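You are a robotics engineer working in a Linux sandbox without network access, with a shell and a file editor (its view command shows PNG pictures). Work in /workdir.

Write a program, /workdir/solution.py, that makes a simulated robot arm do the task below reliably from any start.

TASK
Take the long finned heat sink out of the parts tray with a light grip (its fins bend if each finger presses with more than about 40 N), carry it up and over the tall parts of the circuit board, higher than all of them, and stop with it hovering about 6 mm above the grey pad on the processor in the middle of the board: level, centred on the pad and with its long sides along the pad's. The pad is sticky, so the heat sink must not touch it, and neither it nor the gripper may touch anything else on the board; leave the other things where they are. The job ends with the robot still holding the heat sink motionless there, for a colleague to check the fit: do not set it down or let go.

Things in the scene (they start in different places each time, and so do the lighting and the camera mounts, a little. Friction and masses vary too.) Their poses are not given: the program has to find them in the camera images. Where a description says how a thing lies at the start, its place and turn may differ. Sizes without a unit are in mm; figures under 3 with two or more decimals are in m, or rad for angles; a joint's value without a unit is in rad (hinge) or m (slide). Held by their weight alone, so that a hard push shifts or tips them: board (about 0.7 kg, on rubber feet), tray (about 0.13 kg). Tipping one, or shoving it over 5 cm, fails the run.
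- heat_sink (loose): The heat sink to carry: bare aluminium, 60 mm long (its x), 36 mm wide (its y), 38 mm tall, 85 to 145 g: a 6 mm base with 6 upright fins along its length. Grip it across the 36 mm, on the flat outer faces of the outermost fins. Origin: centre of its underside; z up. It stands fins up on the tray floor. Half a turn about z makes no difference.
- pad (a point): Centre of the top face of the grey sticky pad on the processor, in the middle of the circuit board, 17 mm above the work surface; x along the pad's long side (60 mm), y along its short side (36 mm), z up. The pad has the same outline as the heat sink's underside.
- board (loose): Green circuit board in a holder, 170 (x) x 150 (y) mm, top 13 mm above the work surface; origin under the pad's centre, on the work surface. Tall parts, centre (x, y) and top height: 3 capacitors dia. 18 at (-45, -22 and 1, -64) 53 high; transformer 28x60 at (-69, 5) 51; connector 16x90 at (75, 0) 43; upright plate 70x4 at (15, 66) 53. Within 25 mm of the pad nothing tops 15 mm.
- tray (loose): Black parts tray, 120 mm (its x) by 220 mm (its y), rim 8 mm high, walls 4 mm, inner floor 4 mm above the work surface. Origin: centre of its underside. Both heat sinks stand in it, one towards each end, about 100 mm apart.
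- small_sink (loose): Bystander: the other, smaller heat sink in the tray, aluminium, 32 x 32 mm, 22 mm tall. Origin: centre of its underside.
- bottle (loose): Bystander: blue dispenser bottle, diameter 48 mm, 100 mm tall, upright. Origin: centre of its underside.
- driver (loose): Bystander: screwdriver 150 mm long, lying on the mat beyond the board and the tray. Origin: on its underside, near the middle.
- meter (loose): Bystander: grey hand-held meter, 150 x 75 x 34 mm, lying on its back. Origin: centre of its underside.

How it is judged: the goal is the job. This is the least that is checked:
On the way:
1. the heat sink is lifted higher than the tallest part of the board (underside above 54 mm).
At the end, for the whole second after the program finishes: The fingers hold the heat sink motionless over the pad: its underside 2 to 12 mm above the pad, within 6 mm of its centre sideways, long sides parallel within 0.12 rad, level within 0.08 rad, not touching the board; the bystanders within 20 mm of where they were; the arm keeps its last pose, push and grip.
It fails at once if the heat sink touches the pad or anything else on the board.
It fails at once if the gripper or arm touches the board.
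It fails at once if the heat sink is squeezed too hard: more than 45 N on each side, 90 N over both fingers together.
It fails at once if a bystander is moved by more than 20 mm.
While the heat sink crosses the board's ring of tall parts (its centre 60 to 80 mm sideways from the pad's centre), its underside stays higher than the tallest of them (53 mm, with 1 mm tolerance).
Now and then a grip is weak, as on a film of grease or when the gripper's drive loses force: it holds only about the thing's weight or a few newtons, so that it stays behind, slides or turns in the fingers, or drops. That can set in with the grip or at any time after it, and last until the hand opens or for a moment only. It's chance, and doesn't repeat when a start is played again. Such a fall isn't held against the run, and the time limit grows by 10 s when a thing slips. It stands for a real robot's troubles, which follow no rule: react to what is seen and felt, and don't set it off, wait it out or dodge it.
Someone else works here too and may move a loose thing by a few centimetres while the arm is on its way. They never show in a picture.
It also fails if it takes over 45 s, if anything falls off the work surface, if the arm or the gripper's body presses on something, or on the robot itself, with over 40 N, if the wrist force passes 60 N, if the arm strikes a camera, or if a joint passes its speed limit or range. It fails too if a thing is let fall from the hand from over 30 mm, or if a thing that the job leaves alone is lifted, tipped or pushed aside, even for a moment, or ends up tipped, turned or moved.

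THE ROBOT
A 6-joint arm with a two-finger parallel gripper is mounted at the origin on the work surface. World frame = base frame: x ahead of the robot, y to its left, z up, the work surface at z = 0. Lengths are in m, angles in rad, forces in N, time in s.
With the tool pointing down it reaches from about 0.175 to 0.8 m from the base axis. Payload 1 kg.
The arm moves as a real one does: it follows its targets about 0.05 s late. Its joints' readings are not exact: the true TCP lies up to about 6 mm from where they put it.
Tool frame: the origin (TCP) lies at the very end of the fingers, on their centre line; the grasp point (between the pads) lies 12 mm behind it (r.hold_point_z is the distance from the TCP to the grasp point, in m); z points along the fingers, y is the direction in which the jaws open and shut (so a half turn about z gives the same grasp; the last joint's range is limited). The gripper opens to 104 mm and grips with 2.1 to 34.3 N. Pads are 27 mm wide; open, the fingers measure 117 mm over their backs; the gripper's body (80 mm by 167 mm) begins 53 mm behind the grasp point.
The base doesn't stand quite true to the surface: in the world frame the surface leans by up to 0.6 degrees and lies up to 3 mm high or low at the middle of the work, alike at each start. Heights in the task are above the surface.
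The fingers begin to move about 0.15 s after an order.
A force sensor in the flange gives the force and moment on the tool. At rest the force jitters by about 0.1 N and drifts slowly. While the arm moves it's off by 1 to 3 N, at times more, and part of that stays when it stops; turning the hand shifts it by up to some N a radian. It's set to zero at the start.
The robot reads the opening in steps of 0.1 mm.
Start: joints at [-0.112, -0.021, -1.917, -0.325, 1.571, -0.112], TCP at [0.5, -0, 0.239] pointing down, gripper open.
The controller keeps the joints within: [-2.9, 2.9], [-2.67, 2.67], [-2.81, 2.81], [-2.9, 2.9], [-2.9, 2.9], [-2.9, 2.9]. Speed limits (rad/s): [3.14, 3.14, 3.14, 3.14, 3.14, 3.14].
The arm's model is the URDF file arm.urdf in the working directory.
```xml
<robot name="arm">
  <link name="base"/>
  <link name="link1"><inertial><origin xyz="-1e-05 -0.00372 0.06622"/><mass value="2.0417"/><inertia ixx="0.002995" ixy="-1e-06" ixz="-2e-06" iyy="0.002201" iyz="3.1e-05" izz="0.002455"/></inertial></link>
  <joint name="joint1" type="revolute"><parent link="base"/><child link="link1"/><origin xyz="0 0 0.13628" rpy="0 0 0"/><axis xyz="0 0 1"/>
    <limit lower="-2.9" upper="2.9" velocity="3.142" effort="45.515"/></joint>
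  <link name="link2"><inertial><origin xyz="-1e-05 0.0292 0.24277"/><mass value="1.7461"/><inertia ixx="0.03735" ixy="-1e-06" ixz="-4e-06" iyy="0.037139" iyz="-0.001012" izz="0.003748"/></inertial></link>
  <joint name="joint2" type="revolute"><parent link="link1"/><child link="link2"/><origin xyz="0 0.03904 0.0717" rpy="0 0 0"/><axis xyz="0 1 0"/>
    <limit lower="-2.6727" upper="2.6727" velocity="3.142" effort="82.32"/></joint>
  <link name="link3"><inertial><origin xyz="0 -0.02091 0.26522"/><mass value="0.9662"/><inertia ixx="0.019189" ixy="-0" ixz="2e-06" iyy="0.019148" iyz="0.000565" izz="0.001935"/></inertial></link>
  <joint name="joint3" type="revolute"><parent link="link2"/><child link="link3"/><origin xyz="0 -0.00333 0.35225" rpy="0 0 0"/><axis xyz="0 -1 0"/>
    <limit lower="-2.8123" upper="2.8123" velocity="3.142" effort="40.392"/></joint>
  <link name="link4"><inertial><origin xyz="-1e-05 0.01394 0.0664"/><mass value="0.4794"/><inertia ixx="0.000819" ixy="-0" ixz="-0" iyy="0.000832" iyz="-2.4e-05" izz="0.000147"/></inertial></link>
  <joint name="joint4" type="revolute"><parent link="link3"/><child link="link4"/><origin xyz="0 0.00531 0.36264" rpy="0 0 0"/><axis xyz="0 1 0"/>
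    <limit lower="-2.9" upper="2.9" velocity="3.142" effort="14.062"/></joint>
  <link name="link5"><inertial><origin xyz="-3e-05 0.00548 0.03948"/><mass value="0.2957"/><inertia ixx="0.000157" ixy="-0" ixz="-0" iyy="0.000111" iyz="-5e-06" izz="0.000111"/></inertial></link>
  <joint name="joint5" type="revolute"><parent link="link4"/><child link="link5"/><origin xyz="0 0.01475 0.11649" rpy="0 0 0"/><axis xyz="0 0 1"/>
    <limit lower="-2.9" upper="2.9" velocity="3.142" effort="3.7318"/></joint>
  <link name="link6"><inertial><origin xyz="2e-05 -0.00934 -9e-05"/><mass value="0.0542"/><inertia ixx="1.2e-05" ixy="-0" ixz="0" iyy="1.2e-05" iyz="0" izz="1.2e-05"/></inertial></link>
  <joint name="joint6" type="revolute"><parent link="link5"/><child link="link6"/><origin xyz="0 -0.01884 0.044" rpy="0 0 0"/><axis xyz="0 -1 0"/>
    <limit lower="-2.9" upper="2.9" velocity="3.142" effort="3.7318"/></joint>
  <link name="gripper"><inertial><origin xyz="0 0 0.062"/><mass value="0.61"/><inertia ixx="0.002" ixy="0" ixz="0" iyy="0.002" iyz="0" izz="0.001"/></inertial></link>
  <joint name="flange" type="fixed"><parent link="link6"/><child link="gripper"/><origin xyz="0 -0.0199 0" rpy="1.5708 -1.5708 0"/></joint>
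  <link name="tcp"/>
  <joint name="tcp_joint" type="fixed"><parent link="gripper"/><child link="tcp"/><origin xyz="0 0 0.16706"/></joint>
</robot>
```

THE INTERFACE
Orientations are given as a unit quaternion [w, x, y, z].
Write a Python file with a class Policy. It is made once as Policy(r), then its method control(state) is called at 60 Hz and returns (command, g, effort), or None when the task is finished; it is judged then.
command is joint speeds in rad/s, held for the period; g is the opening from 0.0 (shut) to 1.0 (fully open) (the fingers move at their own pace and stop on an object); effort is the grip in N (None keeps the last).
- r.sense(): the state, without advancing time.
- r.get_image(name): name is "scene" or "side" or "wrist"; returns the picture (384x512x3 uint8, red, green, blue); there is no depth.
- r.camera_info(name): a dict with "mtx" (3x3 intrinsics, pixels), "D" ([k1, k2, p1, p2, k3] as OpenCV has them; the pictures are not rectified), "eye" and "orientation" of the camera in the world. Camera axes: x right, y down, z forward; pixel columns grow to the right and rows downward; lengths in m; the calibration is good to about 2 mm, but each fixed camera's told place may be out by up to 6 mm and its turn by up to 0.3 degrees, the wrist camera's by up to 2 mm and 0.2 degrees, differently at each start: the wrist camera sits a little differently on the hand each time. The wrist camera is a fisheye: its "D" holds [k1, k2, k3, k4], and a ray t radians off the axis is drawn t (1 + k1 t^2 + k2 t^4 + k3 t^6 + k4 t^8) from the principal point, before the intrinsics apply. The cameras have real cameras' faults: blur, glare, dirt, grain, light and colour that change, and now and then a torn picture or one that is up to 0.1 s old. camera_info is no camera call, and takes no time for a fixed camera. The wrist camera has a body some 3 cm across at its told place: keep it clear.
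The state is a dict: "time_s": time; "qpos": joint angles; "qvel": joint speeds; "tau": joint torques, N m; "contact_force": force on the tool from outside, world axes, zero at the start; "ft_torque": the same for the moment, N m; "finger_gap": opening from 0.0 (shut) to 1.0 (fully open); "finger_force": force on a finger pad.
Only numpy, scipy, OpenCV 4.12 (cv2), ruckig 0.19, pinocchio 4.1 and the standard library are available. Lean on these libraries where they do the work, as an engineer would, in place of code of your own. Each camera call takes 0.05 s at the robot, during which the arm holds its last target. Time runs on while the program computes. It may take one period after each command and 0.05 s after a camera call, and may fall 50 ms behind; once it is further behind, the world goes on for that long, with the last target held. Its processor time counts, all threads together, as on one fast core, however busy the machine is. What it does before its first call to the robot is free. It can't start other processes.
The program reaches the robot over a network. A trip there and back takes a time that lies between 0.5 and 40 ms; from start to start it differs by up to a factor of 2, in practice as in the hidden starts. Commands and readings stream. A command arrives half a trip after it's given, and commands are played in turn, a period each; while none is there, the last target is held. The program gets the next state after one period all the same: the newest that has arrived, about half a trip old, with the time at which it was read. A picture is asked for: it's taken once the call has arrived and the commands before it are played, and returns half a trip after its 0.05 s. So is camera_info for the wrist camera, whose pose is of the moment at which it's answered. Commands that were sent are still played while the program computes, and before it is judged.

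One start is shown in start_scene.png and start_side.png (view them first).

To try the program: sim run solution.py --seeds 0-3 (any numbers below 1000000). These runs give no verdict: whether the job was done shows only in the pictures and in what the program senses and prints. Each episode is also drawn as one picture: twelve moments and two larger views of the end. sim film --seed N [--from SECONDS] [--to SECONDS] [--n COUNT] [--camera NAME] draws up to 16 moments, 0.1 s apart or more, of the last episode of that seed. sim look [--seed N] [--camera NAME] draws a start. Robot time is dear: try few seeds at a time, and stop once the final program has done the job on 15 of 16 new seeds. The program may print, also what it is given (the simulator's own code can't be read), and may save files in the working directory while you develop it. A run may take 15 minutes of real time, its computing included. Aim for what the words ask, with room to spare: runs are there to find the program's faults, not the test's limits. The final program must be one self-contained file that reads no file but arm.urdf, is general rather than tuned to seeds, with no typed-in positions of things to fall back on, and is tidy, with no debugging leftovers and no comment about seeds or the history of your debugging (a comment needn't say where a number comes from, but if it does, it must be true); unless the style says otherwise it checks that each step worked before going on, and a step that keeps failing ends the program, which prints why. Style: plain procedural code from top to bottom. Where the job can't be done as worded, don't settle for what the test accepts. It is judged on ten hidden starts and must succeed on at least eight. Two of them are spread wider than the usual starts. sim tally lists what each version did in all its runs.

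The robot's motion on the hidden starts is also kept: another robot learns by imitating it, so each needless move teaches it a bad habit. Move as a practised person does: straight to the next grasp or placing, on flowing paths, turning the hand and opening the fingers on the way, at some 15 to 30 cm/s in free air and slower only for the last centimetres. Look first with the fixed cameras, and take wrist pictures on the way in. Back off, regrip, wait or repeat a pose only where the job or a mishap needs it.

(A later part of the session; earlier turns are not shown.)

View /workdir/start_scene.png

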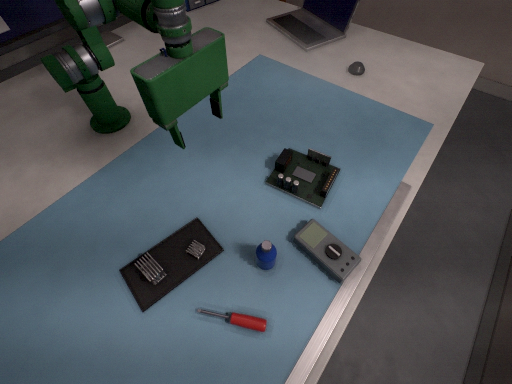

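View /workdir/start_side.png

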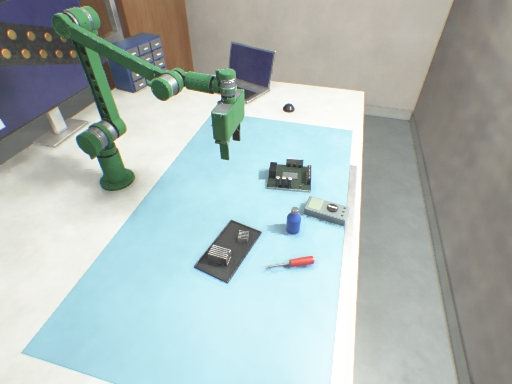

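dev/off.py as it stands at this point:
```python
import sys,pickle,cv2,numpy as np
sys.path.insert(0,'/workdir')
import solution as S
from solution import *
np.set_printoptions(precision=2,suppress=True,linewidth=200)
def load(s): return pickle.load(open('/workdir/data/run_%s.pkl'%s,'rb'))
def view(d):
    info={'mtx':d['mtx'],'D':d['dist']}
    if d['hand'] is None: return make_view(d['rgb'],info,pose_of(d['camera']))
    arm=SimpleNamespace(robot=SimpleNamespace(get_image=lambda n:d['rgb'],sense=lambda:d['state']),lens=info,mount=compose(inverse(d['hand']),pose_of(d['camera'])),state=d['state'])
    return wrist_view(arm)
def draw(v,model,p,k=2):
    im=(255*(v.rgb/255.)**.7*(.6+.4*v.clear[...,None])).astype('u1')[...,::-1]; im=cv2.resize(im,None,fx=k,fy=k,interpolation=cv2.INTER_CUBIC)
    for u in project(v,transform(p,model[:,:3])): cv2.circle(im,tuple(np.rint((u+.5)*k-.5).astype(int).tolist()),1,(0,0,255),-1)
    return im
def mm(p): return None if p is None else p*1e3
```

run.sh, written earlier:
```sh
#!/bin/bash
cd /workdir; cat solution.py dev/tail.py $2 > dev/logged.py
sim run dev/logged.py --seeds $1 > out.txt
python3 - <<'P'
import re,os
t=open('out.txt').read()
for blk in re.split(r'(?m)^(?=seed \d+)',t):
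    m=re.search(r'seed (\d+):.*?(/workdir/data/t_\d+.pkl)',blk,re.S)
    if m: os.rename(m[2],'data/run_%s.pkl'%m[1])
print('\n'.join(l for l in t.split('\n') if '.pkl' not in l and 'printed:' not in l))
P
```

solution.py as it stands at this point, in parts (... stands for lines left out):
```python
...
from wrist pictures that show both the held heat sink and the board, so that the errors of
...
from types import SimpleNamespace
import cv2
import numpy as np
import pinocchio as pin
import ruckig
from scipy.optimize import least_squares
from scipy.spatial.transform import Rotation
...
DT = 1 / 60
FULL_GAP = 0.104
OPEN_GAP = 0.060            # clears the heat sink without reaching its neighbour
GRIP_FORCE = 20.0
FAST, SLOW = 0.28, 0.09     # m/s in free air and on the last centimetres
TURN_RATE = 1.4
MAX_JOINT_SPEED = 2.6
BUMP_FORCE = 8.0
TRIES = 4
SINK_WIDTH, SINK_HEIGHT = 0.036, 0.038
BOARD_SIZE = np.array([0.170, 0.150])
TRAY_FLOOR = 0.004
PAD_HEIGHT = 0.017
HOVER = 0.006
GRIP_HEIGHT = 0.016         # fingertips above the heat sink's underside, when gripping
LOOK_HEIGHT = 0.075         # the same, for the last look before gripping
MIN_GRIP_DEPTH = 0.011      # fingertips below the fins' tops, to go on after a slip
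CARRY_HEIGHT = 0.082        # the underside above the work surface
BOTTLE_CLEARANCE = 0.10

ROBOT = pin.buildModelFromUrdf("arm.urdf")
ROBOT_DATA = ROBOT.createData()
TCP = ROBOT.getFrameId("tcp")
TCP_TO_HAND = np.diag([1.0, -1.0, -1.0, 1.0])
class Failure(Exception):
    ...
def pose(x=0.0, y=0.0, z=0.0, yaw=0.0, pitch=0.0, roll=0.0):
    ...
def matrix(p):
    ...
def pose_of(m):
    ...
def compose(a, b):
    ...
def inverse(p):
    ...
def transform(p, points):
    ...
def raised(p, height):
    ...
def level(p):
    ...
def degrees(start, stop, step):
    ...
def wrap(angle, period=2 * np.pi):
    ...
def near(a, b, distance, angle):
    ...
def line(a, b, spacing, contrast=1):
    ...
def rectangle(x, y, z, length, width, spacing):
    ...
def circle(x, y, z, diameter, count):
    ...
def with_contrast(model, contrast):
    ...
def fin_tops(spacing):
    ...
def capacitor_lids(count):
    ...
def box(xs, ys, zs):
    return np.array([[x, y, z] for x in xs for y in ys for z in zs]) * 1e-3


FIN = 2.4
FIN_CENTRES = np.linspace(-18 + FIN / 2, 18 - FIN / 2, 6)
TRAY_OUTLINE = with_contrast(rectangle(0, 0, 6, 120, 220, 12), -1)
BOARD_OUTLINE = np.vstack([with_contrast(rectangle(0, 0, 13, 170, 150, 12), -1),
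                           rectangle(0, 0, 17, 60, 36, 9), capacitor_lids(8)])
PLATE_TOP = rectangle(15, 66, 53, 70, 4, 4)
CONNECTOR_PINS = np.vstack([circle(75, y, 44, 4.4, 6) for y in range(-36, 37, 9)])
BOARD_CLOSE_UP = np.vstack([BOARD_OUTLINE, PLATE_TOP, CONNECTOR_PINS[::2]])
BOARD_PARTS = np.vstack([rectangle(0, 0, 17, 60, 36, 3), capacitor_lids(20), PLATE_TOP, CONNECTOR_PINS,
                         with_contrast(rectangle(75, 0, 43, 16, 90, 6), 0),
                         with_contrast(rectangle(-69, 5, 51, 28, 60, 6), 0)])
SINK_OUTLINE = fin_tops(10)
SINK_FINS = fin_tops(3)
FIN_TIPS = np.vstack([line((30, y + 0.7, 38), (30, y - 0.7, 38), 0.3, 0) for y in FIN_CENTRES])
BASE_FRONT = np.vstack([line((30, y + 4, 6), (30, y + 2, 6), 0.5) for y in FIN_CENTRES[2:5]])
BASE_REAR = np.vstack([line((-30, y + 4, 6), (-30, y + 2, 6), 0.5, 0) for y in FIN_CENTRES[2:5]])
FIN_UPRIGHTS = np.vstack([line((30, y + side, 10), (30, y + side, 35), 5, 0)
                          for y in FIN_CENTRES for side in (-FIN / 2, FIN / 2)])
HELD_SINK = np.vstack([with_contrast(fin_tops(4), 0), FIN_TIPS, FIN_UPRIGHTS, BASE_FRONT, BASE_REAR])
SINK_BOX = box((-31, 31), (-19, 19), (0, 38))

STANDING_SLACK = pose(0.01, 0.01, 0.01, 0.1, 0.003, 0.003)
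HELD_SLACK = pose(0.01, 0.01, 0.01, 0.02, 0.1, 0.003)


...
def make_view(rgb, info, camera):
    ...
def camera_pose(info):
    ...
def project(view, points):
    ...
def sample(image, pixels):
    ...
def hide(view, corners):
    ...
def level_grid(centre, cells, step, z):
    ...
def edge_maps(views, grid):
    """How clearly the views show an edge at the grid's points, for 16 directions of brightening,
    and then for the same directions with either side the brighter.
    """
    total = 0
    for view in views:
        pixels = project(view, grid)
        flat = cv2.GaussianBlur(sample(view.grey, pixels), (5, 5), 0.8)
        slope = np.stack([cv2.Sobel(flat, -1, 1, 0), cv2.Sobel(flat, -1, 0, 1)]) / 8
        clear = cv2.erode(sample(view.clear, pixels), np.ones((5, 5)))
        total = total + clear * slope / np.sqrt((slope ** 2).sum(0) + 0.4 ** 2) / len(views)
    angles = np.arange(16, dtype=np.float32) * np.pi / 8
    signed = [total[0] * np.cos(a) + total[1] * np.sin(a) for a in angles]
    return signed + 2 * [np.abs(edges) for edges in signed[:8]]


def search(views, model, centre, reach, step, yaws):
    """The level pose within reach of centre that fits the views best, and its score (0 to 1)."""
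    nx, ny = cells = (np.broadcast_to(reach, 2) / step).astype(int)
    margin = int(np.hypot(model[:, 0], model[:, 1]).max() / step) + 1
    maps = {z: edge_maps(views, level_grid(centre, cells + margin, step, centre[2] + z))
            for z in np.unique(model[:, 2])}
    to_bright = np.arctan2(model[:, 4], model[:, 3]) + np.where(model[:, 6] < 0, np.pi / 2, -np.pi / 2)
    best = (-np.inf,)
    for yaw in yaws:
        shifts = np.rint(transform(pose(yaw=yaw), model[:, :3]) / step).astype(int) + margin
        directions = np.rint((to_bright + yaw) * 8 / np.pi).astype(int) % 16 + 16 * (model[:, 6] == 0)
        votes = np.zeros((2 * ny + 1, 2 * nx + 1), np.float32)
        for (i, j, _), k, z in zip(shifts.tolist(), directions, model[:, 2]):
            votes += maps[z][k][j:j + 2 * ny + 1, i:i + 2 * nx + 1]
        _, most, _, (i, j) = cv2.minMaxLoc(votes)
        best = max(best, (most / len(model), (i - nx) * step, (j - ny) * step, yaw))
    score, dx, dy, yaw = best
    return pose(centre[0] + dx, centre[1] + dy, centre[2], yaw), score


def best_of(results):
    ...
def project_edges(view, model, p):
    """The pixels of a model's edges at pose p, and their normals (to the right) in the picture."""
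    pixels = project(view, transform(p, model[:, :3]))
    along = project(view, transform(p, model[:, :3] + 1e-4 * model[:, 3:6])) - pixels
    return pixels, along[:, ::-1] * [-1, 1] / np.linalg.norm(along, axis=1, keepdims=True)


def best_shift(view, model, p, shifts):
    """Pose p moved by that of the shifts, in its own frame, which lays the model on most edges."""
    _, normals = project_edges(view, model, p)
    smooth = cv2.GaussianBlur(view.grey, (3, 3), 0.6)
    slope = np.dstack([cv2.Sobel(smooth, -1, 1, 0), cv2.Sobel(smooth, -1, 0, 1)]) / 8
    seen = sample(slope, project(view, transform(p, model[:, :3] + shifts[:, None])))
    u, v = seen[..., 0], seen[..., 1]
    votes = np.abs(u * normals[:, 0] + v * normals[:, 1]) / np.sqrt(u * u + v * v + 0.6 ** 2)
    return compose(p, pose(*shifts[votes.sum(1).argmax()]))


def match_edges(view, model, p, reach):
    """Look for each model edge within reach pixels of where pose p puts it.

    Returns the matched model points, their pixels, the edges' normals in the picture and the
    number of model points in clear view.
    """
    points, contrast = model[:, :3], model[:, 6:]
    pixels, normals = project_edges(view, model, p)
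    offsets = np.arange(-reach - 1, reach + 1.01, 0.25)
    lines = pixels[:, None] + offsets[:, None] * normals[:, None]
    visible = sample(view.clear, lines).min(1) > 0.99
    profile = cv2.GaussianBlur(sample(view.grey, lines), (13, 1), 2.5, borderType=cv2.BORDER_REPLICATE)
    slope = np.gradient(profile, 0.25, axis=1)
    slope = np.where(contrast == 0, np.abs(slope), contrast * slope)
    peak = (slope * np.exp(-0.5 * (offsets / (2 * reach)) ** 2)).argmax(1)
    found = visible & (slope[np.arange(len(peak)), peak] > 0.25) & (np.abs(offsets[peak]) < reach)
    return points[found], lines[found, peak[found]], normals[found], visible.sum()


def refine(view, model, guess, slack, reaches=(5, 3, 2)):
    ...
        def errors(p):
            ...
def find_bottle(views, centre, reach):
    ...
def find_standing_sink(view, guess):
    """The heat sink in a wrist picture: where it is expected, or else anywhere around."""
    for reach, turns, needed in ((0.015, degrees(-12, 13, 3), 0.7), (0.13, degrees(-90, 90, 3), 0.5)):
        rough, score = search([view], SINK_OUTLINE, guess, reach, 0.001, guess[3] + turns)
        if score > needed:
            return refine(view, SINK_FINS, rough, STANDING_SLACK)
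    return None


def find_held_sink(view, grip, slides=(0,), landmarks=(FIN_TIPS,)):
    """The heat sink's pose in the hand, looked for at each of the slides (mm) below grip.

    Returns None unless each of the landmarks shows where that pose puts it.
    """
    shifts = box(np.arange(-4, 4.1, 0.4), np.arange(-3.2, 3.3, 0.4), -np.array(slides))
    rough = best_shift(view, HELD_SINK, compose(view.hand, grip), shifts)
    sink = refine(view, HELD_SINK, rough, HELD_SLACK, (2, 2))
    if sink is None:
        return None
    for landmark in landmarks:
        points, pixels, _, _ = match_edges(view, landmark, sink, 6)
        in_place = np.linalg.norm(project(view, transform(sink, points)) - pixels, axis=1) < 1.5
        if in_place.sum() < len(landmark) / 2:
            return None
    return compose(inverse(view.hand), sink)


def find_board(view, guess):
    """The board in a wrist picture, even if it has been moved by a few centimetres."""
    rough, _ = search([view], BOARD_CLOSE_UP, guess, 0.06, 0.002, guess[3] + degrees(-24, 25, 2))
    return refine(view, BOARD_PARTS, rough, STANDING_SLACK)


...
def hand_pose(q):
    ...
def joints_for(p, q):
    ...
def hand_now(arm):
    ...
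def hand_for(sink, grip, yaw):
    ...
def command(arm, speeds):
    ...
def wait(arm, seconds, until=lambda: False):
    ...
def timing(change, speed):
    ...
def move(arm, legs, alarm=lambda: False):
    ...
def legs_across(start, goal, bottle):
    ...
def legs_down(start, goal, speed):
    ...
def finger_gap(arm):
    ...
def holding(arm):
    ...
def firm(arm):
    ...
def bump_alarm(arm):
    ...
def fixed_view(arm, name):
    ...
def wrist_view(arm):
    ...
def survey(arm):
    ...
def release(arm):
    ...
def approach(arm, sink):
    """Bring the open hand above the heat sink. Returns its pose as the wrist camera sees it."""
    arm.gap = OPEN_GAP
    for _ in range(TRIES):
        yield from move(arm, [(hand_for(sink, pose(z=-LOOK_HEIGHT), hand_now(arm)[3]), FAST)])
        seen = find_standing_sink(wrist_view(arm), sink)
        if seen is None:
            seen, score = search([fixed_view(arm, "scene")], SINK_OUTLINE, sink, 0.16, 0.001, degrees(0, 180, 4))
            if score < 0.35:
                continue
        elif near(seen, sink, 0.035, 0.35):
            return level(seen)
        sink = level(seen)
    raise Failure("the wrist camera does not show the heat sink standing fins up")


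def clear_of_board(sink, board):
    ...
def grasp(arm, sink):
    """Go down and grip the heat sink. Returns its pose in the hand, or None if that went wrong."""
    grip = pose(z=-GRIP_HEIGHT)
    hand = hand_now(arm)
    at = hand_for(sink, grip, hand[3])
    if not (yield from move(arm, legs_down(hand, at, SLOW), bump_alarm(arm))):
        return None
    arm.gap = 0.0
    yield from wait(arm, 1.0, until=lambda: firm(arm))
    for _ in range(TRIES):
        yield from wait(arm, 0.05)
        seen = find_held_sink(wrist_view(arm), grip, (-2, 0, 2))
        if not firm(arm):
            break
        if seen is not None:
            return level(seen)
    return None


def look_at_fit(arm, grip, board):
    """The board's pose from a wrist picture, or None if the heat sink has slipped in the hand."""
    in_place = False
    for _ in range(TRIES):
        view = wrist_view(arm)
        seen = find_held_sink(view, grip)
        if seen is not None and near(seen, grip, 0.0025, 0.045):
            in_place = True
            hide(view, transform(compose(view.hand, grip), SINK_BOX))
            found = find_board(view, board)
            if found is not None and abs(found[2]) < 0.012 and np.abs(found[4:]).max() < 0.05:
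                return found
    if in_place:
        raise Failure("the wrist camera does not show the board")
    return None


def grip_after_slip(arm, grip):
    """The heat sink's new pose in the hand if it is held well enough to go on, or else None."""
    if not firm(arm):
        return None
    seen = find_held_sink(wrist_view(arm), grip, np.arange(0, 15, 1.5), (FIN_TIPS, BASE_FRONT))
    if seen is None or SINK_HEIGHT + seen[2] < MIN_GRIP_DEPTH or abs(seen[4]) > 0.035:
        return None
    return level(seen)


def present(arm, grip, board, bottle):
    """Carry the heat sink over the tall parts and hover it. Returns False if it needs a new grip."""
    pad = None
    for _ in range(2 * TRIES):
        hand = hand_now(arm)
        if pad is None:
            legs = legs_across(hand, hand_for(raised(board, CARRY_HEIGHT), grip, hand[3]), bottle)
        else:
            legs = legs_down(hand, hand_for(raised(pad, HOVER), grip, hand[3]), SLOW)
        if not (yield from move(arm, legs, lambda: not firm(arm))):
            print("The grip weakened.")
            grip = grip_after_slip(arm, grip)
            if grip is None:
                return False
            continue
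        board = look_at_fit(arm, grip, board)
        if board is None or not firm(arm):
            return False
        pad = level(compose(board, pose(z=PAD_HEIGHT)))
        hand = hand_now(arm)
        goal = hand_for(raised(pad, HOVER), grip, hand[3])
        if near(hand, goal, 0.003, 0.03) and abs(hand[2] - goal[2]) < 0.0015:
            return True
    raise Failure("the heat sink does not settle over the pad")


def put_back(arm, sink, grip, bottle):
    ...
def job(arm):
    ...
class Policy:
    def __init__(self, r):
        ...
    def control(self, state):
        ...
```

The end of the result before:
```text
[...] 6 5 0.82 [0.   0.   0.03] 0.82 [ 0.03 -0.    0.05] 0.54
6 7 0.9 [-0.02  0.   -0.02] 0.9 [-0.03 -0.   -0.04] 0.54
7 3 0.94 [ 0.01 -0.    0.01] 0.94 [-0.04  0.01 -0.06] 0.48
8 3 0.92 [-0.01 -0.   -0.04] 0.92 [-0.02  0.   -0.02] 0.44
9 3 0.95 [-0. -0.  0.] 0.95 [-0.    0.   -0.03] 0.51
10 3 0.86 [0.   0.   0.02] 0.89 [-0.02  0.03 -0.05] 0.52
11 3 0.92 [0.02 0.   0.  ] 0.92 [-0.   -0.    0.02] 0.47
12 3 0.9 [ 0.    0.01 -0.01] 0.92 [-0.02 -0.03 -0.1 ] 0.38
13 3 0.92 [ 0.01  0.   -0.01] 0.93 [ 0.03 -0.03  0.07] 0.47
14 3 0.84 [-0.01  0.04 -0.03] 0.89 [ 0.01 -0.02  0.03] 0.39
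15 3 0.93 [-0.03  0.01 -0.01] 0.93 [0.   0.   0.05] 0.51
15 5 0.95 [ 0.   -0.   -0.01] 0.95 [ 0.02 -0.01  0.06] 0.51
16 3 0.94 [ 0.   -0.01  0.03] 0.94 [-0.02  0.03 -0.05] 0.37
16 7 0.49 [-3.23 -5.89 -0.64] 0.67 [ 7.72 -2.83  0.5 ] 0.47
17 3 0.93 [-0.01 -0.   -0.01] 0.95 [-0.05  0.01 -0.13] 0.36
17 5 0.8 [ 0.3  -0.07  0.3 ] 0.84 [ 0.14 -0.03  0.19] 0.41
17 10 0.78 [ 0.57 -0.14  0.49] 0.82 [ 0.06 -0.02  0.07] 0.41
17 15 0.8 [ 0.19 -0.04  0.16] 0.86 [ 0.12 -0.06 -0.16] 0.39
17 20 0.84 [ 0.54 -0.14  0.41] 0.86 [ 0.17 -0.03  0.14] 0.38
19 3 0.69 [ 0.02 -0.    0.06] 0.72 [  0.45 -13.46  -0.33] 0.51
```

```bash
cd /workdir; python3 - <<'E'
s=open('solution.py').read()
def rep(a,b):
    global s
    assert a in s,a; s=s.replace(a,b)
def sub(a,b,new):
    global s
    i=s.index(a); j=s.index(b,i); s=s[:i]+new+s[j:]
rep('''for 16 directions of brightening,
    and then for the same directions with either side the brighter.
    """''','for each of 16 directions."""')
rep("    signed = [total[0] * np.cos(a) + total[1] * np.sin(a) for a in angles]\n    return signed + 2 * [np.abs(edges) for edges in signed[:8]]","    return [total[0] * np.cos(a) + total[1] * np.sin(a) for a in angles]")
rep(" + 16 * (model[:, 6] == 0)","")
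rep("+ np.where(model[:, 6] < 0, np.pi / 2, -np.pi / 2)","- model[:, 6] * np.pi / 2")
sub("def best_shift(","def match_edges(",'''def best_change(view, model, p, changes):
    """Pose p after that of the changes (matrices in its frame) which lays the model on most edges."""
    _, normals = project_edges(view, model, p)
    smooth = cv2.GaussianBlur(view.grey, (3, 3), 0.6)
    slope = np.dstack([cv2.Sobel(smooth, -1, 1, 0), cv2.Sobel(smooth, -1, 0, 1)]) / 8
    options = matrix(p) @ changes
    points = model[:, :3] @ options[:, :3, :3].transpose(0, 2, 1) + options[:, None, :3, 3]
    u, v = cv2.split(sample(slope, project(view, points)))
    votes = np.abs(u * normals[:, 0] + v * normals[:, 1]) / np.sqrt(u * u + v * v + 0.6 ** 2)
    return pose_of(options[votes.sum(1).argmax()])


''')
sub("def find_held_sink(","def find_board(",'''def find_held_sink(view, grip):
    """The heat sink's pose in the hand, which may have slid or turned away from grip, or None.

    The fins' tips are placed first, and then their distance and the tilt about them.
    """
    offsets = box(np.arange(-6, 6.1, 0.4), np.arange(-3, 3.1, 0.6), np.arange(-18, 7, 3))
    shifts = np.tile(np.eye(4), (len(offsets), 1, 1))
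    shifts[:, :3, 3] = offsets
    sink = best_change(view, FIN_FRONTS, compose(view.hand, grip), shifts)
    tips = FIN_TIPS[:, :3].mean(0)
    sight = tips - transform(inverse(sink), view.camera[:3, 3])
    depths = np.array([matrix(pose(*tips + share * sight)) for share in np.linspace(-0.06, 0.06, 13)])
    tilts = np.array([matrix(pose(pitch=pitch)) for pitch in np.linspace(-0.3, 0.3, 31)])
    sink = best_change(view, HELD_SINK, sink, (depths[:, None] @ tilts @ matrix(pose(*-tips))).reshape(-1, 4, 4))
    sink = refine(view, HELD_SINK, sink, HELD_SLACK, (2, 2))
    if sink is None:
        return None
    points, pixels, _, _ = match_edges(view, FIN_TIPS, sink, 6)
    in_place = np.linalg.norm(project(view, transform(sink, points)) - pixels, axis=1) < 1.5
    return compose(inverse(view.hand), sink) if in_place.sum() >= 0.4 * len(FIN_TIPS) else None


''')
rep("BASE_FRONT =","FIN_FRONTS = np.vstack([FIN_TIPS[::2], SINK_FINS[SINK_FINS[:, 0] > 0.024]])\nBASE_FRONT =")
rep(", grip, (-2, 0, 2))",", grip)")
rep(", grip, np.arange(0, 15, 1.5), (FIN_TIPS, BASE_FRONT))",", grip)")
rep("        if seen is not None:\n            return level(seen)","        if seen is not None and near(seen, grip, 0.007, 0.045):\n            return level(seen)")
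rep("((0.015, degrees(-12, 13, 3), 0.7), (0.13, degrees(-90, 90, 3), 0.5))","((0.03, degrees(-12, 13, 3), 0.6), (0.13, degrees(-90, 90, 3), 0.43))")
rep("near(seen, sink, 0.035, 0.35)","near(seen, sink, 0.018, 0.35)")
open('solution.py','w').write(s)
E
cat > dev/th.py <<'E'
from off import *
import time
for s in sys.argv[1:]:
    L=load(s); n_=0
    for n,i,a,r in L['calls']:
        v=view(L['views'][i])
        if n=='find_held_sink':
            n_+=1
            if n_>4: continue
            t=time.process_time(); r=find_held_sink(v,pose(z=-.016)); t=time.process_time()-t
            if r is None: print(s,i,None); continue
            fa=''
            for z,p in ((0,0),(4,0),(8,0),(15,0),(0,.08),(0,-.08),(0,.2),(5,.1),(10,-.15),(0,.5)):
                g=compose(level(r),compose(pose(z=.027+z*1e-3,pitch=p),pose(z=-.027))); x=find_held_sink(v,g)
                fa+='N' if x is None else '.' if near(x,r,.001,.015) else 'F' if near(x,g,.0025,.045) else 'w'
            print(s,i,mm(r),fa,'%dms'%(t*1e3))
E
OMP_NUM_THREADS=1 OPENBLAS_NUM_THREADS=1 python3 dev/th.py 0 1 4 5 6 7 8 9 10 11 12 13 14 15 16 17 19
```

```text
0 4 [ -0.76  -1.58 -18.1   -4.05 -10.56  -0.52] ....N.w..w 60ms
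0 5 [ -0.66  -1.5  -17.8   -5.38 -11.64   0.87] .........w 52ms
0 6 [ -0.73  -1.59 -18.15  -3.28 -11.78   0.58] .........w 51ms
1 4 [  1.38   0.24 -15.08   1.52   5.62   1.76] .........w 57ms
1 5 [  1.4    0.43 -15.23  -1.88   4.24   5.53] .........w 62ms
1 6 [  1.4    0.46 -15.25  -0.68   4.62   6.81] .........w 52ms
4 4 [ -0.73  -1.1  -16.62   6.45   4.35   1.31] .........w 55ms
4 5 [ -0.72  -0.75 -16.35   0.72   0.32  11.32] .........w 60ms
4 6 [ -0.68  -0.79 -16.18   1.88   1.39  10.23] .........w 66ms
5 4 [  0.06  -1.42 -15.06  -6.8  -16.53  -0.49] .........w 69ms
5 5 [  0.12  -1.49 -15.15  -5.55 -19.12  -0.77] .........w 62ms
5 6 [  0.12  -1.51 -15.47  -4.57 -21.23  -1.05] .........w 47ms
6 4 [  0.09  -1.58 -14.86   0.48 -16.04   0.1 ] .........w 51ms
6 6 [ -0.24  -1.56 -15.51   1.25 -14.26   0.87] .........w 51ms
6 8 [ -0.44  -1.58 -15.68   1.6  -16.85   0.36] .........w 47ms
6 9 [ -0.67  -1.55 -16.29  -1.16 -11.01   0.16] .........w 54ms
7 4 [ -0.28  -0.35 -15.8    2.18  -9.36   2.36] .........w 61ms
7 5 [ -0.14  -0.23 -15.76   1.99  -9.62   6.23] .........w 43ms
7 6 [ -0.12  -0.21 -15.6    1.35  -9.     6.37] .........N 48ms
8 4 [ -0.2   -0.45 -16.01  -0.05 -11.32   0.03] .........w 73ms
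8 5 [ -0.22  -0.24 -15.57  -6.37 -12.03   0.06] .........w 54ms
8 6 [ -0.03  -0.23 -15.12  -4.97 -11.37   0.11] .........N 56ms
9 4 [  1.59  -1.6  -15.76   3.72  -1.97  11.03] .........w 66ms
9 5 [  1.58  -1.86 -15.71   5.96  -2.66   0.71] .........N 60ms
9 6 [  1.68  -1.83 -15.53   5.32  -3.21   1.37] .........w 62ms
10 4 [  0.06   0.33 -14.74   4.1    0.24   9.74] .........w 63ms
10 5 [  0.1    0.85 -14.43  -6.16   1.79  17.8 ] .........w 53ms
10 6 [  0.04   0.78 -14.49  -5.3    2.35  15.94] .........w 63ms
11 4 [  0.61  -1.66 -15.08   2.93 -18.13   0.45] ........ww 72ms
11 5 [  0.51  -1.54 -14.47  -0.35 -15.23  -0.19] .........w 48ms
11 6 [  0.5   -1.57 -14.76   0.55 -14.34   0.26] .........N 60ms
12 4 [ -0.22  -0.95 -16.29  -0.71 -12.    -2.06] .........w 64ms
12 5 [ -0.33  -0.86 -16.32   0.72  -9.21   0.87] w..w...w.w 51ms
12 6 [ -0.29  -0.84 -16.38   0.55 -10.82   1.26] .........w 53ms
13 4 [  0.1   -1.91 -15.84  -0.84  -8.24   0.52] .........w 50ms
13 5 [  0.26  -1.93 -15.35   1.05 -14.04   0.94] .........w 45ms
13 6 [  0.14  -2.04 -15.82   3.18 -11.28   0.43] .........w 49ms
14 4 [  0.9   -1.49 -15.27   1.27  -0.3    1.37] .........w 49ms
14 5 [  0.82  -1.53 -15.41   2.46  -0.47   0.9 ] .........w 54ms
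14 6 [  0.92  -1.57 -15.66   3.21  -2.23   0.79] .........w 47ms
15 4 [  0.11   1.01 -15.06   2.54  -6.07   8.16] .........w 58ms
15 6 [ -0.84   0.99 -16.77   3.2   -2.01   7.87] .........w 68ms
15 7 [ -0.89   0.97 -17.93   4.83  -9.37   6.97] Fwwwwww..w 50ms
15 8 [ -0.91   0.92 -18.01   4.31 -10.31   5.51] w.ww.FwwwN 69ms
16 4 [  1.11  -0.64 -15.42  -0.19  -5.33   6.05] .........w 48ms
16 8 [ -0.84  -0.66 -16.84  -0.63 -43.75   4.14] wwwwwFww.w 51ms
16 9 [ -2.14  -0.66 -15.83   2.93  -8.78   5.79] .........w 55ms
16 10 [ -2.1   -0.74 -15.74   3.49  -8.03   3.54] .........w 54ms
17 4 [  0.05  -0.64 -14.92  -2.63  -9.62   0.74] .........w 62ms
17 6 [  2.15  -0.31 -14.36  -4.82 -41.71   9.4 ] .........w 45ms
17 7 [  2.07  -0.32 -14.48  -4.19 -40.63   9.29] .........w 44ms
17 8 [  2.1   -0.43 -14.38  -3.35 -40.76   6.08] .........w 51ms
19 4 [ -0.61   0.08 -16.28  -1.76 -13.8    2.78] .........w 56ms
19 5 [   5.81   -0.16  -17.99    1.93 -155.32   -0.83] .ww.wwwwww 65ms
19 6 [   5.83   -0.19  -18.18    1.98 -157.01   -0.95] wwwwwwwwww 44ms
```

```bash
cd /workdir; python3 - <<'E'
import sys; sys.path.insert(0,'dev')
from off import *
rows=[]
for s,i,g in ((19,5,pose(-.0005,.0001,-.0164,0,-.014)),(19,6,pose(-.0005,.0001,-.0164,0,-.014)),(16,8,pose(-.0021,-.0007,-.0156,0,-.007)),(17,6,pose(.0007,-.0006,-.0139,-.006,-.007))):
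    v=view(load(s)['views'][i]); r=find_held_sink(v,pose(z=-.016))
    rows.append(np.vstack([draw(v,HELD_SINK,compose(v.hand,x),4)[660:1300,880:1380] for x in (g,r)]))
cv2.imwrite('pics/a.png',np.hstack(rows))
E
```

View /workdir/pics/a.png

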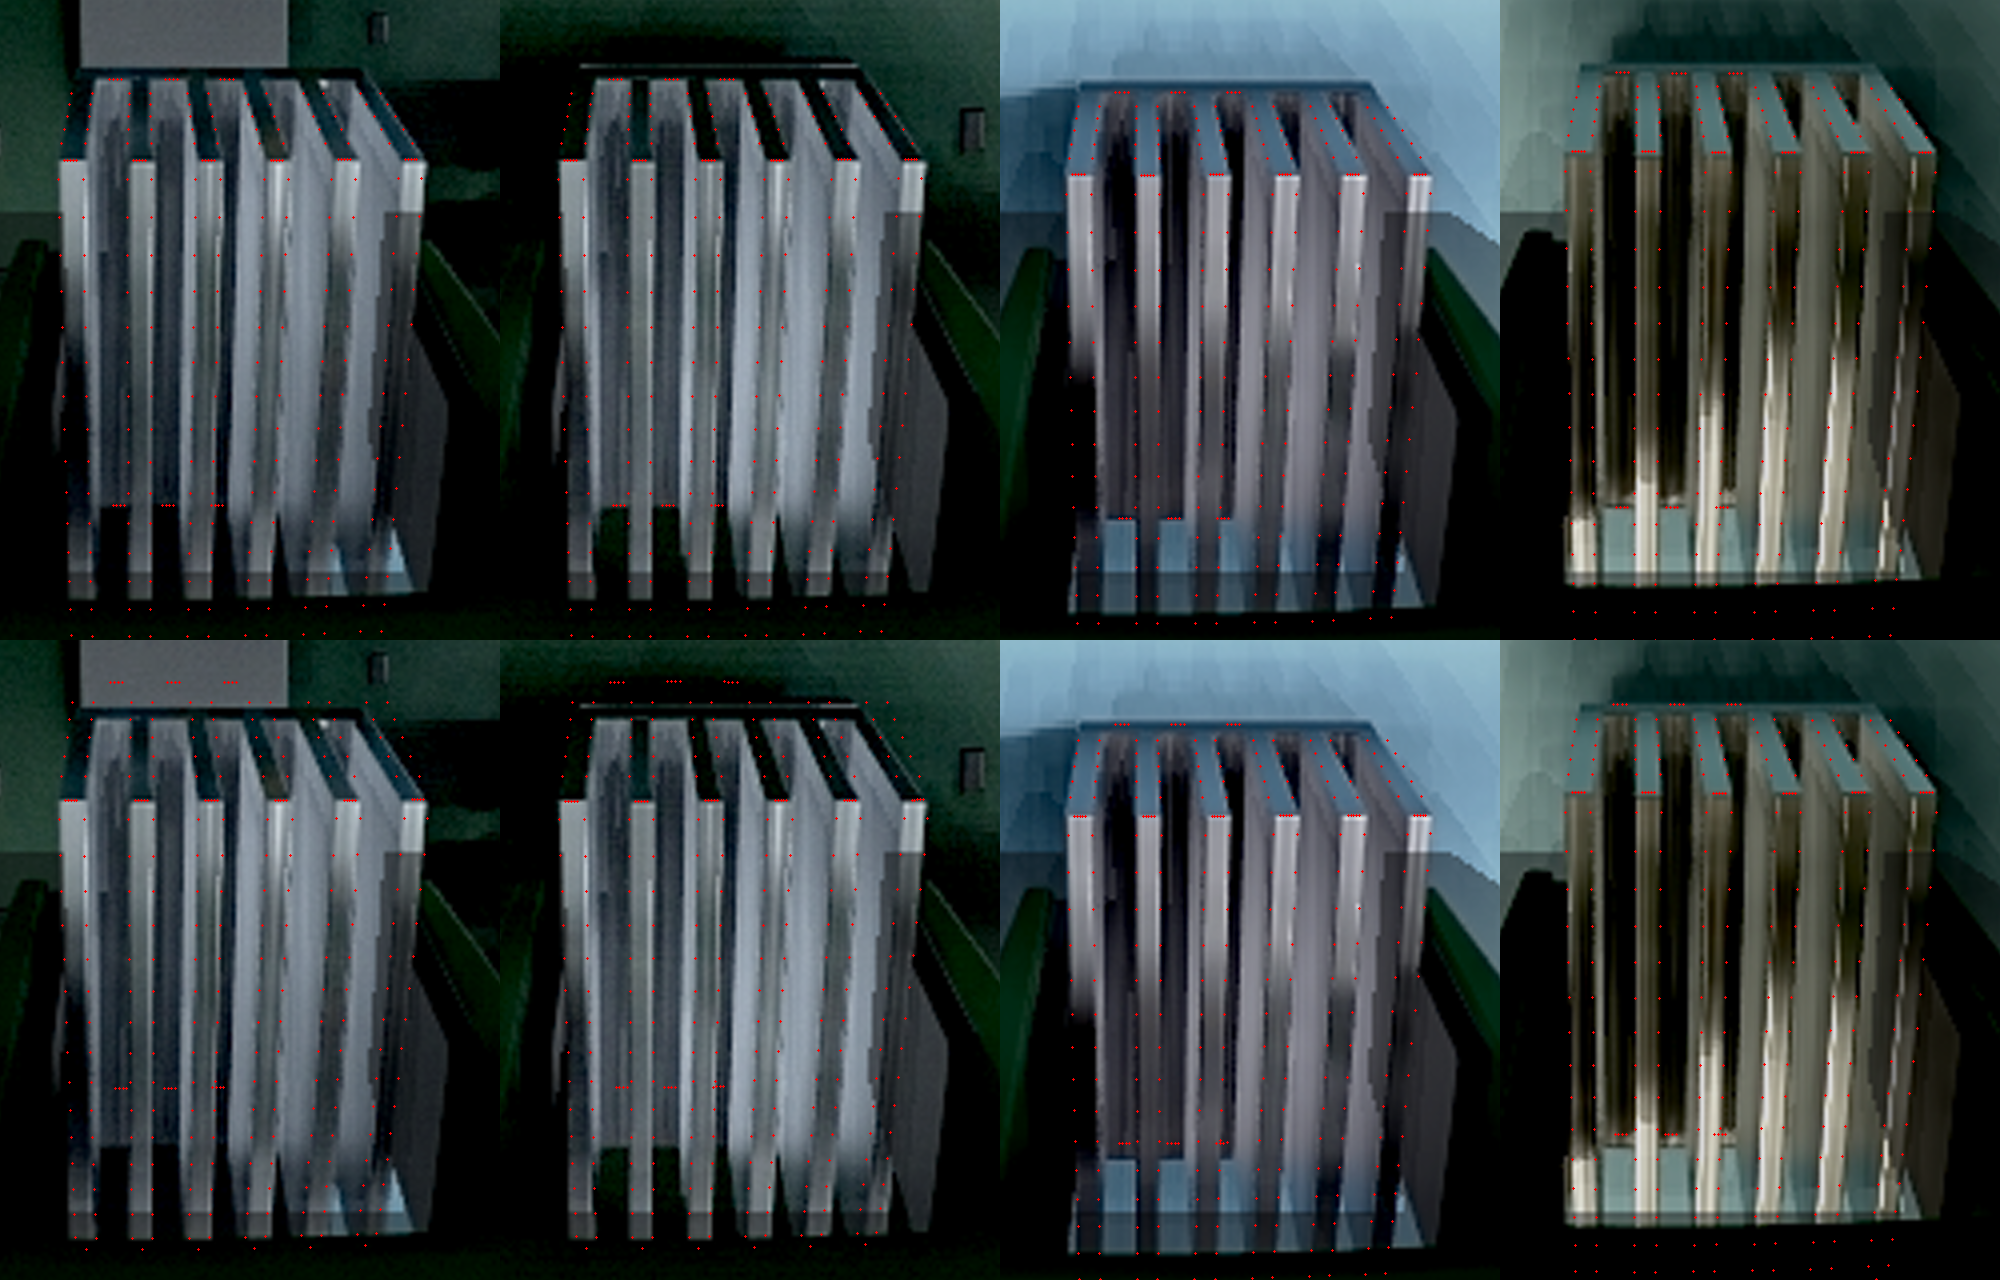

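```bash
cd /workdir; python3 - <<'E'
s=open('solution.py').read()
def rep(a,b):
    global s
    assert a in s,a; s=s.replace(a,b)
def sub(a,b,new):
    global s
    i=s.index(a); j=s.index(b,i); s=s[:i]+new+s[j:]
sub("BASE_FRONT =","FIN_UPRIGHTS =","""BASE_ENDS = np.vstack([line((x, y + 4.3, 6), (x, y + 2.3, 6), 0.3, 0)
                       for y in FIN_CENTRES[2:5] for x in (-30, 30)])
""")
rep("[with_contrast(fin_tops(4), 0), FIN_TIPS, FIN_UPRIGHTS, BASE_FRONT, BASE_REAR]","[FIN_SIDES, FIN_TIPS, FIN_UPRIGHTS, BASE_ENDS]")
sub("FIN_UPRIGHTS =","HELD_SINK =","""FIN_FACES = np.r_[FIN_CENTRES - FIN / 2, FIN_CENTRES + FIN / 2]
FIN_UPRIGHTS = np.vstack([line((30, y, 10), (30, y, 35), 5, 0) for y in FIN_FACES])
FIN_SIDES = np.vstack([line((-15, y, 38), (30, y, 38), 5, 0) for y in FIN_FACES])
""")
rep("np.linspace(-0.3, 0.3, 31)","np.linspace(-0.25, 0.25, 51)")
open('solution.py','w').write(s)
E
OMP_NUM_THREADS=1 OPENBLAS_NUM_THREADS=1 python3 dev/th.py 0 1 4 5 6 7 8 9 10 11 12 13 14 15 16 17 19
```

```text
0 4 [ -0.68  -1.55 -17.86  -4.42 -10.48  -0.46] w...w.w..w 71ms
0 5 [ -0.6   -1.52 -17.56  -4.47 -11.58   0.78] .........w 105ms
0 6 [ -0.7   -1.59 -18.05  -2.62 -11.44   0.53] .........w 64ms
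1 4 [  1.42   0.26 -15.     1.32   5.1    1.73] .........w 80ms
1 5 [  1.42   0.46 -15.2   -2.48   3.94   6.07] .........w 48ms
1 6 [  1.38   0.52 -15.28  -1.72   4.77   8.07] .........w 54ms
4 4 [ -0.68  -1.08 -16.48   6.18   3.96   1.42] .........w 61ms
4 5 [ -0.69  -0.82 -16.3    2.24  -0.34   9.74] .........w 70ms
4 6 [ -0.65  -0.87 -16.08   3.27   1.45   7.86] .........w 67ms
5 4 [  0.13  -1.41 -14.88  -6.47 -16.64  -0.44] .........w 51ms
5 5 [  0.07  -1.51 -15.19  -5.54 -18.18  -1.67] .........w 52ms
5 6 [  0.08  -1.52 -15.51  -4.29 -20.86  -0.94] .........w 72ms
6 4 [  0.06  -1.6  -14.96   0.95 -15.97   0.11] .........w 66ms
6 6 [ -0.19  -1.56 -15.37   1.4  -14.21   0.52] .........w 70ms
6 8 [ -0.45  -1.6  -15.73   2.21 -16.46   0.38] .........w 76ms
6 9 [ -0.65  -1.57 -16.27  -0.45 -11.56   0.32] .........w 82ms
7 4 [ -0.21  -0.32 -15.66   1.82  -9.97   2.15] .........w 68ms
7 5 [ -0.09  -0.18 -15.58   0.87  -9.26   6.5 ] .........w 68ms
7 6 [  0.    -0.16 -15.36   0.57 -10.09   6.88] .........N 74ms
8 4 [ -0.07  -0.41 -15.7   -0.2  -11.88   0.43] .........w 72ms
8 5 [ -0.31  -0.26 -15.81  -5.55 -11.81  -0.22] .........w 66ms
8 6 [ -0.05  -0.22 -15.13  -5.06 -11.15   0.04] .........N 46ms
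9 4 [  1.67  -1.64 -15.57   5.13  -2.4   10.22] .........w 45ms
9 5 [  1.6   -1.84 -15.7    4.9   -3.04   0.79] .........N 76ms
9 6 [  1.74  -1.8  -15.43   4.87  -3.9    1.28] .........w 42ms
10 4 [  0.13   0.4  -14.6    3.36  -0.59  11.59] .........w 68ms
10 5 [  0.13   0.76 -14.38  -4.46   1.48  15.18] .........w 64ms
10 6 [  0.06   0.67 -14.42  -3.23   2.43  13.11] .........w 80ms
11 4 [  0.66  -1.63 -14.71   2.52 -16.64   0.27] .........w 77ms
11 5 [  0.49  -1.56 -14.51  -0.17 -15.26  -0.21] .........w 73ms
11 6 [  0.51  -1.55 -14.71  -0.22 -14.04   0.33] .........N 60ms
12 4 [ -0.19  -0.93 -16.18  -1.23 -11.84  -1.76] .........w 40ms
12 5 [ -0.14  -0.77 -15.29  -0.74  -6.54   1.09] .........w 39ms
12 6 [ -0.17  -0.82 -16.11   0.36 -11.42   1.47] .........w 63ms
13 4 [  0.06  -1.9  -15.84  -1.35  -7.54   0.48] .........w 51ms
13 5 [  0.18  -1.96 -15.55   0.92 -13.55   0.96] .........N 53ms
13 6 [  0.15  -2.05 -15.82   3.01 -11.59   0.55] .........w 56ms
14 4 [  0.91  -1.45 -15.11   0.49   0.21   2.17] .........w 56ms
14 5 [  0.92  -1.51 -15.22   2.99  -1.31   1.33] .........w 56ms
14 6 [  0.9   -1.56 -15.68   2.82  -2.05   1.13] .........w 50ms
15 4 [  0.12   0.96 -15.13   3.22  -6.58   7.1 ] .........w 50ms
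15 6 [ -0.78   0.94 -16.56   4.36  -2.39   6.37] .........w 54ms
15 7 [ -0.86   1.02 -16.91   3.89  -3.02   7.04] .........w 59ms
15 8 [ -0.9    0.97 -16.85   2.93  -3.     5.03] .........N 53ms
16 4 [  1.17  -0.68 -15.26   1.32  -5.72   5.42] .........w 84ms
16 8 [ -2.19  -0.73 -15.5   -2.4   -6.31   0.5 ] .........w 78ms
16 9 [ -2.06  -0.68 -15.71   3.46  -9.55   4.7 ] .........w 77ms
16 10 [ -2.04  -0.77 -15.65   3.84  -8.54   2.14] .........w 74ms
17 4 [  0.06  -0.63 -14.89  -2.69  -9.5    0.85] .........w 71ms
17 6 [  2.23  -0.3  -14.16  -4.48 -41.99   9.11] .........w 48ms
17 7 [  2.15  -0.34 -14.31  -3.97 -40.67   7.78] .........w 56ms
17 8 [  2.27  -0.34 -13.97  -3.84 -41.33   7.55] .........w 65ms
19 4 [ -0.52   0.12 -16.04  -1.75 -14.43   3.84] .........w 74ms
19 5 [ -0.44   0.14 -16.48  -0.9  -17.11   4.68] .........w 77ms
19 6 [ -0.56   0.2  -16.24  -2.43 -12.96   6.01] .........w 70ms
```

```bash
cd /workdir; python3 - <<'E'
import sys; sys.path.insert(0,'dev')
from off import *
for s in (1,2,4,5,9,10,12,14):
    L=load(s)['states']; V=np.array([st['qvel'] for st,o in L]); k,j=np.unravel_index(abs(V).argmax(),V.shape)
    print(s,'t',L[k][0]['time_s'],'j',j,V[k-3:k+5,j],np.array([L[i][0]['finger_gap']*104 for i in range(k-3,k+5)]),'maxF',max(st['finger_force'] for st,o in L))
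E
```

```text
1 t 1.3333 j 5 [1.34 1.34 1.34 1.34 1.34 1.29 1.3  1.3 ] [60.06 60.06 60.06 60.06 60.06 60.06 60.06 60.06] maxF 19.929319024086
2 t 1.7583 j 5 [-1.02 -1.03 -1.03 -1.04 -1.   -1.01 -0.97 -0.96] [60.06 60.06 60.06 60.06 60.06 60.06 60.06 60.06] maxF 19.871484339237213
4 t 1.2083 j 5 [1.73 1.73 1.73 1.73 1.73 1.73 1.73 1.73] [60.06 60.06 60.06 60.06 60.06 60.06 60.06 60.06] maxF 19.926323890686035
5 t 1.1667 j 5 [-0.59 -0.6  -0.6  -0.6  -0.6  -0.59 -0.59 -0.59] [60.06 60.06 60.06 60.06 60.06 60.06 60.06 60.06] maxF 19.988852441310883
9 t 1.5333 j 5 [1.18 1.19 1.19 1.2  1.17 1.17 1.18 1.19] [60.06 60.06 60.06 60.06 60.06 60.06 60.06 60.06] maxF 19.925063252449036
10 t 4.8583 j 5 [-1.93 -1.93 -1.94 -1.94 -1.93 -1.93 -1.92 -1.92] [36.09 36.09 36.09 36.09 36.09 36.09 36.09 36.09] maxF 19.914080500602722
12 t 1.3833 j 5 [-1.11 -1.11 -1.11 -1.11 -1.11 -1.11 -1.11 -1.11] [60.06 60.06 60.06 60.06 60.06 60.06 60.06 60.06] maxF 19.972313940525055
14 t 1.3583 j 5 [1.14 1.14 1.15 1.15 1.14 1.1  1.11 1.12] [60.06 60.06 60.06 60.06 60.06 60.06 60.06 60.06] maxF 19.92244452238083
```

```bash
cd /workdir; python3 - <<'E'
s=open('solution.py').read()
def rep(a,b):
    global s
    assert a in s,a; s=s.replace(a,b)
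rep("near(seen, grip, 0.007, 0.045)","near(seen, grip, 0.007, MAX_TILT)")
rep("near(seen, grip, 0.0025, 0.045)","near(seen, grip, 0.003, MAX_TILT)")
rep("abs(seen[4]) > 0.035","not near(seen, grip, 0.015, MAX_TILT)")
rep("CARRY_HEIGHT = ","MAX_TILT = 0.055            # of the heat sink in the hand\nCARRY_HEIGHT = ")
rep('''"""The board's pose from a wrist picture, or None if the heat sink has slipped in the hand."""''','''"""The heat sink's pose in the hand (None if it has slipped from grip) and the board's pose."""''')
rep("                return found\n","                return level(seen), found\n")
rep('''show the board")
    return None''','''show the board")
    return None, board''')
rep("    pad = None\n","    held, pad = grip, None\n")
rep("CARRY_HEIGHT), grip, hand[3])","CARRY_HEIGHT), held, hand[3])")
rep("HOVER), grip, hand[3])","HOVER), held, hand[3])")
rep("            grip = grip_after_slip","            held = grip = grip_after_slip")
rep("        board = look_at_fit(arm, grip, board)\n        if board is None","        held, board = look_at_fit(arm, grip, board)\n        if held is None")
rep("near(hand, goal, 0.003, 0.03) and abs(hand[2] - goal[2]) < 0.0015","near(hand, goal, 0.003, 0.04) and abs(hand[2] - goal[2]) < 0.0018")
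open('solution.py','w').write(s)
E
sed -i 's/s.n<3/s.n<3/; s/36.3/37.2/' dev/slide.py; cat >> dev/slide.py <<'E'
_survey=survey
def survey(arm):
    s,b,o=_survey(arm); o=(s[:2]+b[:2])/2+[.03,0]; print('fake bottle',o); _L['bottle']=o; return s,b,o
E
dev/run.sh 12,18 dev/slide.py | grep -v drawn; dev/run.sh 17 dev/drop.py | grep -v drawn; python3 - <<'E'
import sys; sys.path.insert(0,'dev')
from off import *
for s in (12,18):
    L=load(s); P=np.array([hand_pose(st['qpos'])[:3] for st,o in L['states'] if st['finger_force']>5]); print(np.linalg.norm(P[:,:2]-L['bottle'],axis=1).min(), np.linalg.norm(np.diff(P[::6],axis=0),axis=1)*10)
E
```

```text
seed 12: ran (15.28 s, 0.51 s of it while the program computed)
  peaks (forces smoothed over 0.04 s; joint_speed as a share of its limit): {'wrist_N': 16.54, 'joint_speed': 0.35}
    fake bottle [ 0.455 -0.01 ]
    2.21 find_standing_sink 3 [ 0.4401 -0.2734  0.0025  0.714  -0.0001 -0.    ] 19ms
    3.72 find_held_sink 4 [-0.0001 -0.0009 -0.0158 -0.0013 -0.0112 -0.0015] 85ms
    The grip weakened.
    4.97 find_held_sink 5 [-0.0006 -0.0016 -0.029  -0.0002 -0.0083 -0.0225] 66ms
    The heat sink slipped and needs a new grip.
    7.81 find_standing_sink 6 [ 0.4439 -0.2758  0.0024  0.7177 -0.0003 -0.    ] 21ms
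    9.30 find_held_sink 7 [-0.     -0.0009 -0.017  -0.0038 -0.0113 -0.0021] 74ms
    12.51 find_held_sink 8 [ 0.     -0.0008 -0.0165 -0.005  -0.0092  0.0002] 53ms
    12.51 find_board 8 [ 0.4057  0.2523 -0.0006  0.1537 -0.0003 -0.0006] 35ms
    13.72 find_held_sink 9 [ 0.     -0.0008 -0.0168 -0.0047 -0.0111  0.0006] 84ms
    13.72 find_board 9 [ 0.4049  0.252  -0.0004  0.1551  0.0005 -0.0001] 64ms
    The heat sink hovers over the pad.
seed 18: ran (17.63 s, 0.63 s of it while the program computed)
  peaks (forces smoothed over 0.04 s; joint_speed as a share of its limit): {'wrist_N': 11.22, 'joint_speed': 0.29}; upsets: ['board was moved 35 mm at 2.6 s']
    fake bottle [ 0.67  -0.032]
    2.02 find_standing_sink 3 [ 0.6212 -0.1385  0.0033  0.5992 -0.      0.    ] 14ms
    3.52 find_held_sink 4 [-0.0001 -0.0013 -0.0147 -0.0029 -0.0167 -0.    ] 66ms
    The grip weakened.
    4.78 find_held_sink 5 [-0.0005 -0.0013 -0.0311 -0.0079 -0.003  -0.0032] 71ms
    The heat sink slipped and needs a new grip.
    7.66 find_standing_sink 6 [ 0.6254 -0.1366  0.0032  0.6051 -0.0003 -0.0001] 11ms
    9.15 find_held_sink 7 [-0.0003 -0.0013 -0.0153 -0.0071 -0.0144  0.0003] 75ms
    The grip weakened.
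    The heat sink slipped and needs a new grip.
    11.08 find_standing_sink 8 [ 0.6248 -0.138   0.0032  0.6094 -0.0001 -0.0001] 24ms
    12.59 find_held_sink 9 [ 0.0011 -0.0013 -0.0148 -0.0093 -0.0146  0.    ] 74ms
    14.80 find_held_sink 10 [ 0.0008 -0.0012 -0.0145 -0.0097 -0.0089 -0.0016] 72ms
    14.80 find_board 10 [ 0.6906  0.0899  0.0013  0.0412 -0.0019 -0.0003] 63ms
    16.11 find_held_sink 11 [ 0.0009 -0.0014 -0.0151 -0.0097 -0.0136 -0.0052] 79ms
    16.11 find_board 11 [ 0.6899  0.0898  0.0013  0.0422 -0.0007 -0.0009] 70ms
    The heat sink hovers over the pad.
2 run

seed 17: ran (12.87 s, 0.68 s of it while the program computed)
  peaks (forces smoothed over 0.04 s; joint_speed as a share of its limit): {'wrist_N': 3.13, 'joint_speed': 0.38}
    2.07 find_standing_sink 3 [ 0.4661  0.1593  0.0024  2.5698 -0.     -0.0001] 32ms
    3.58 find_held_sink 4 [ 0.0002 -0.0006 -0.0149 -0.0015 -0.0112  0.0007] 63ms
    The grip weakened.
    The heat sink slipped and needs a new grip.
    6.37 find_standing_sink 5 [ 0.4951  0.0453 -0.0024 -0.2796 -0.0002  0.    ] 19ms
    7.89 find_held_sink 6 [ 0.0025 -0.0003 -0.014  -0.0029 -0.0418  0.0089] 46ms
    10.05 find_held_sink 7 [ 0.0009 -0.0007 -0.0145 -0.0018 -0.0112 -0.0006] 101ms
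    10.05 find_board 7 [ 0.5732 -0.2255  0.0001  0.3712 -0.0015 -0.0066] 63ms
    11.33 find_held_sink 8 [ 0.001  -0.0007 -0.0144 -0.001  -0.0117 -0.0002] 73ms
    11.33 find_board 8 [ 0.5724 -0.2257  0.0002  0.3716 -0.0008 -0.0068] 56ms
    The heat sink hovers over the pad.
1 run

0.09550909067298405 [0.   0.   0.02 0.1  0.17 0.19 0.17 0.13 0.34 0.1  0.01 0.01 0.   0.04 0.11 0.14 0.14 0.11 0.11 0.14 0.13 0.09 0.05 0.05 0.03 0.03 0.   0.   0.   0.14 0.   0.01 0.07 0.14 0.19 0.19 0.15 0.16 0.23
 0.28 0.29 0.29 0.28 0.28 0.28 0.26 0.23 0.22 0.22 0.25 0.28 0.28 0.28 0.28 0.28 0.28 0.25 0.14 0.06 0.01 0.02 0.01 0.03 0.09 0.1  0.1  0.09 0.09 0.08 0.03]
0.08377458828855942 [0.   0.   0.02 0.09 0.17 0.19 0.17 0.13 0.19 0.42 0.02 0.02 0.01 0.01 0.03 0.13 0.17 0.16 0.13 0.11 0.13 0.14 0.1  0.05 0.04 0.03 0.01 0.   0.   0.16 0.03 0.   0.   0.02 0.11 0.18 0.19 0.16 0.14
 0.2  0.26 0.28 0.27 0.19 0.2  0.23 0.25 0.24 0.19 0.1  0.03 0.01 0.   0.02 0.07 0.11 0.13 0.11 0.1  0.08 0.08 0.04]
```

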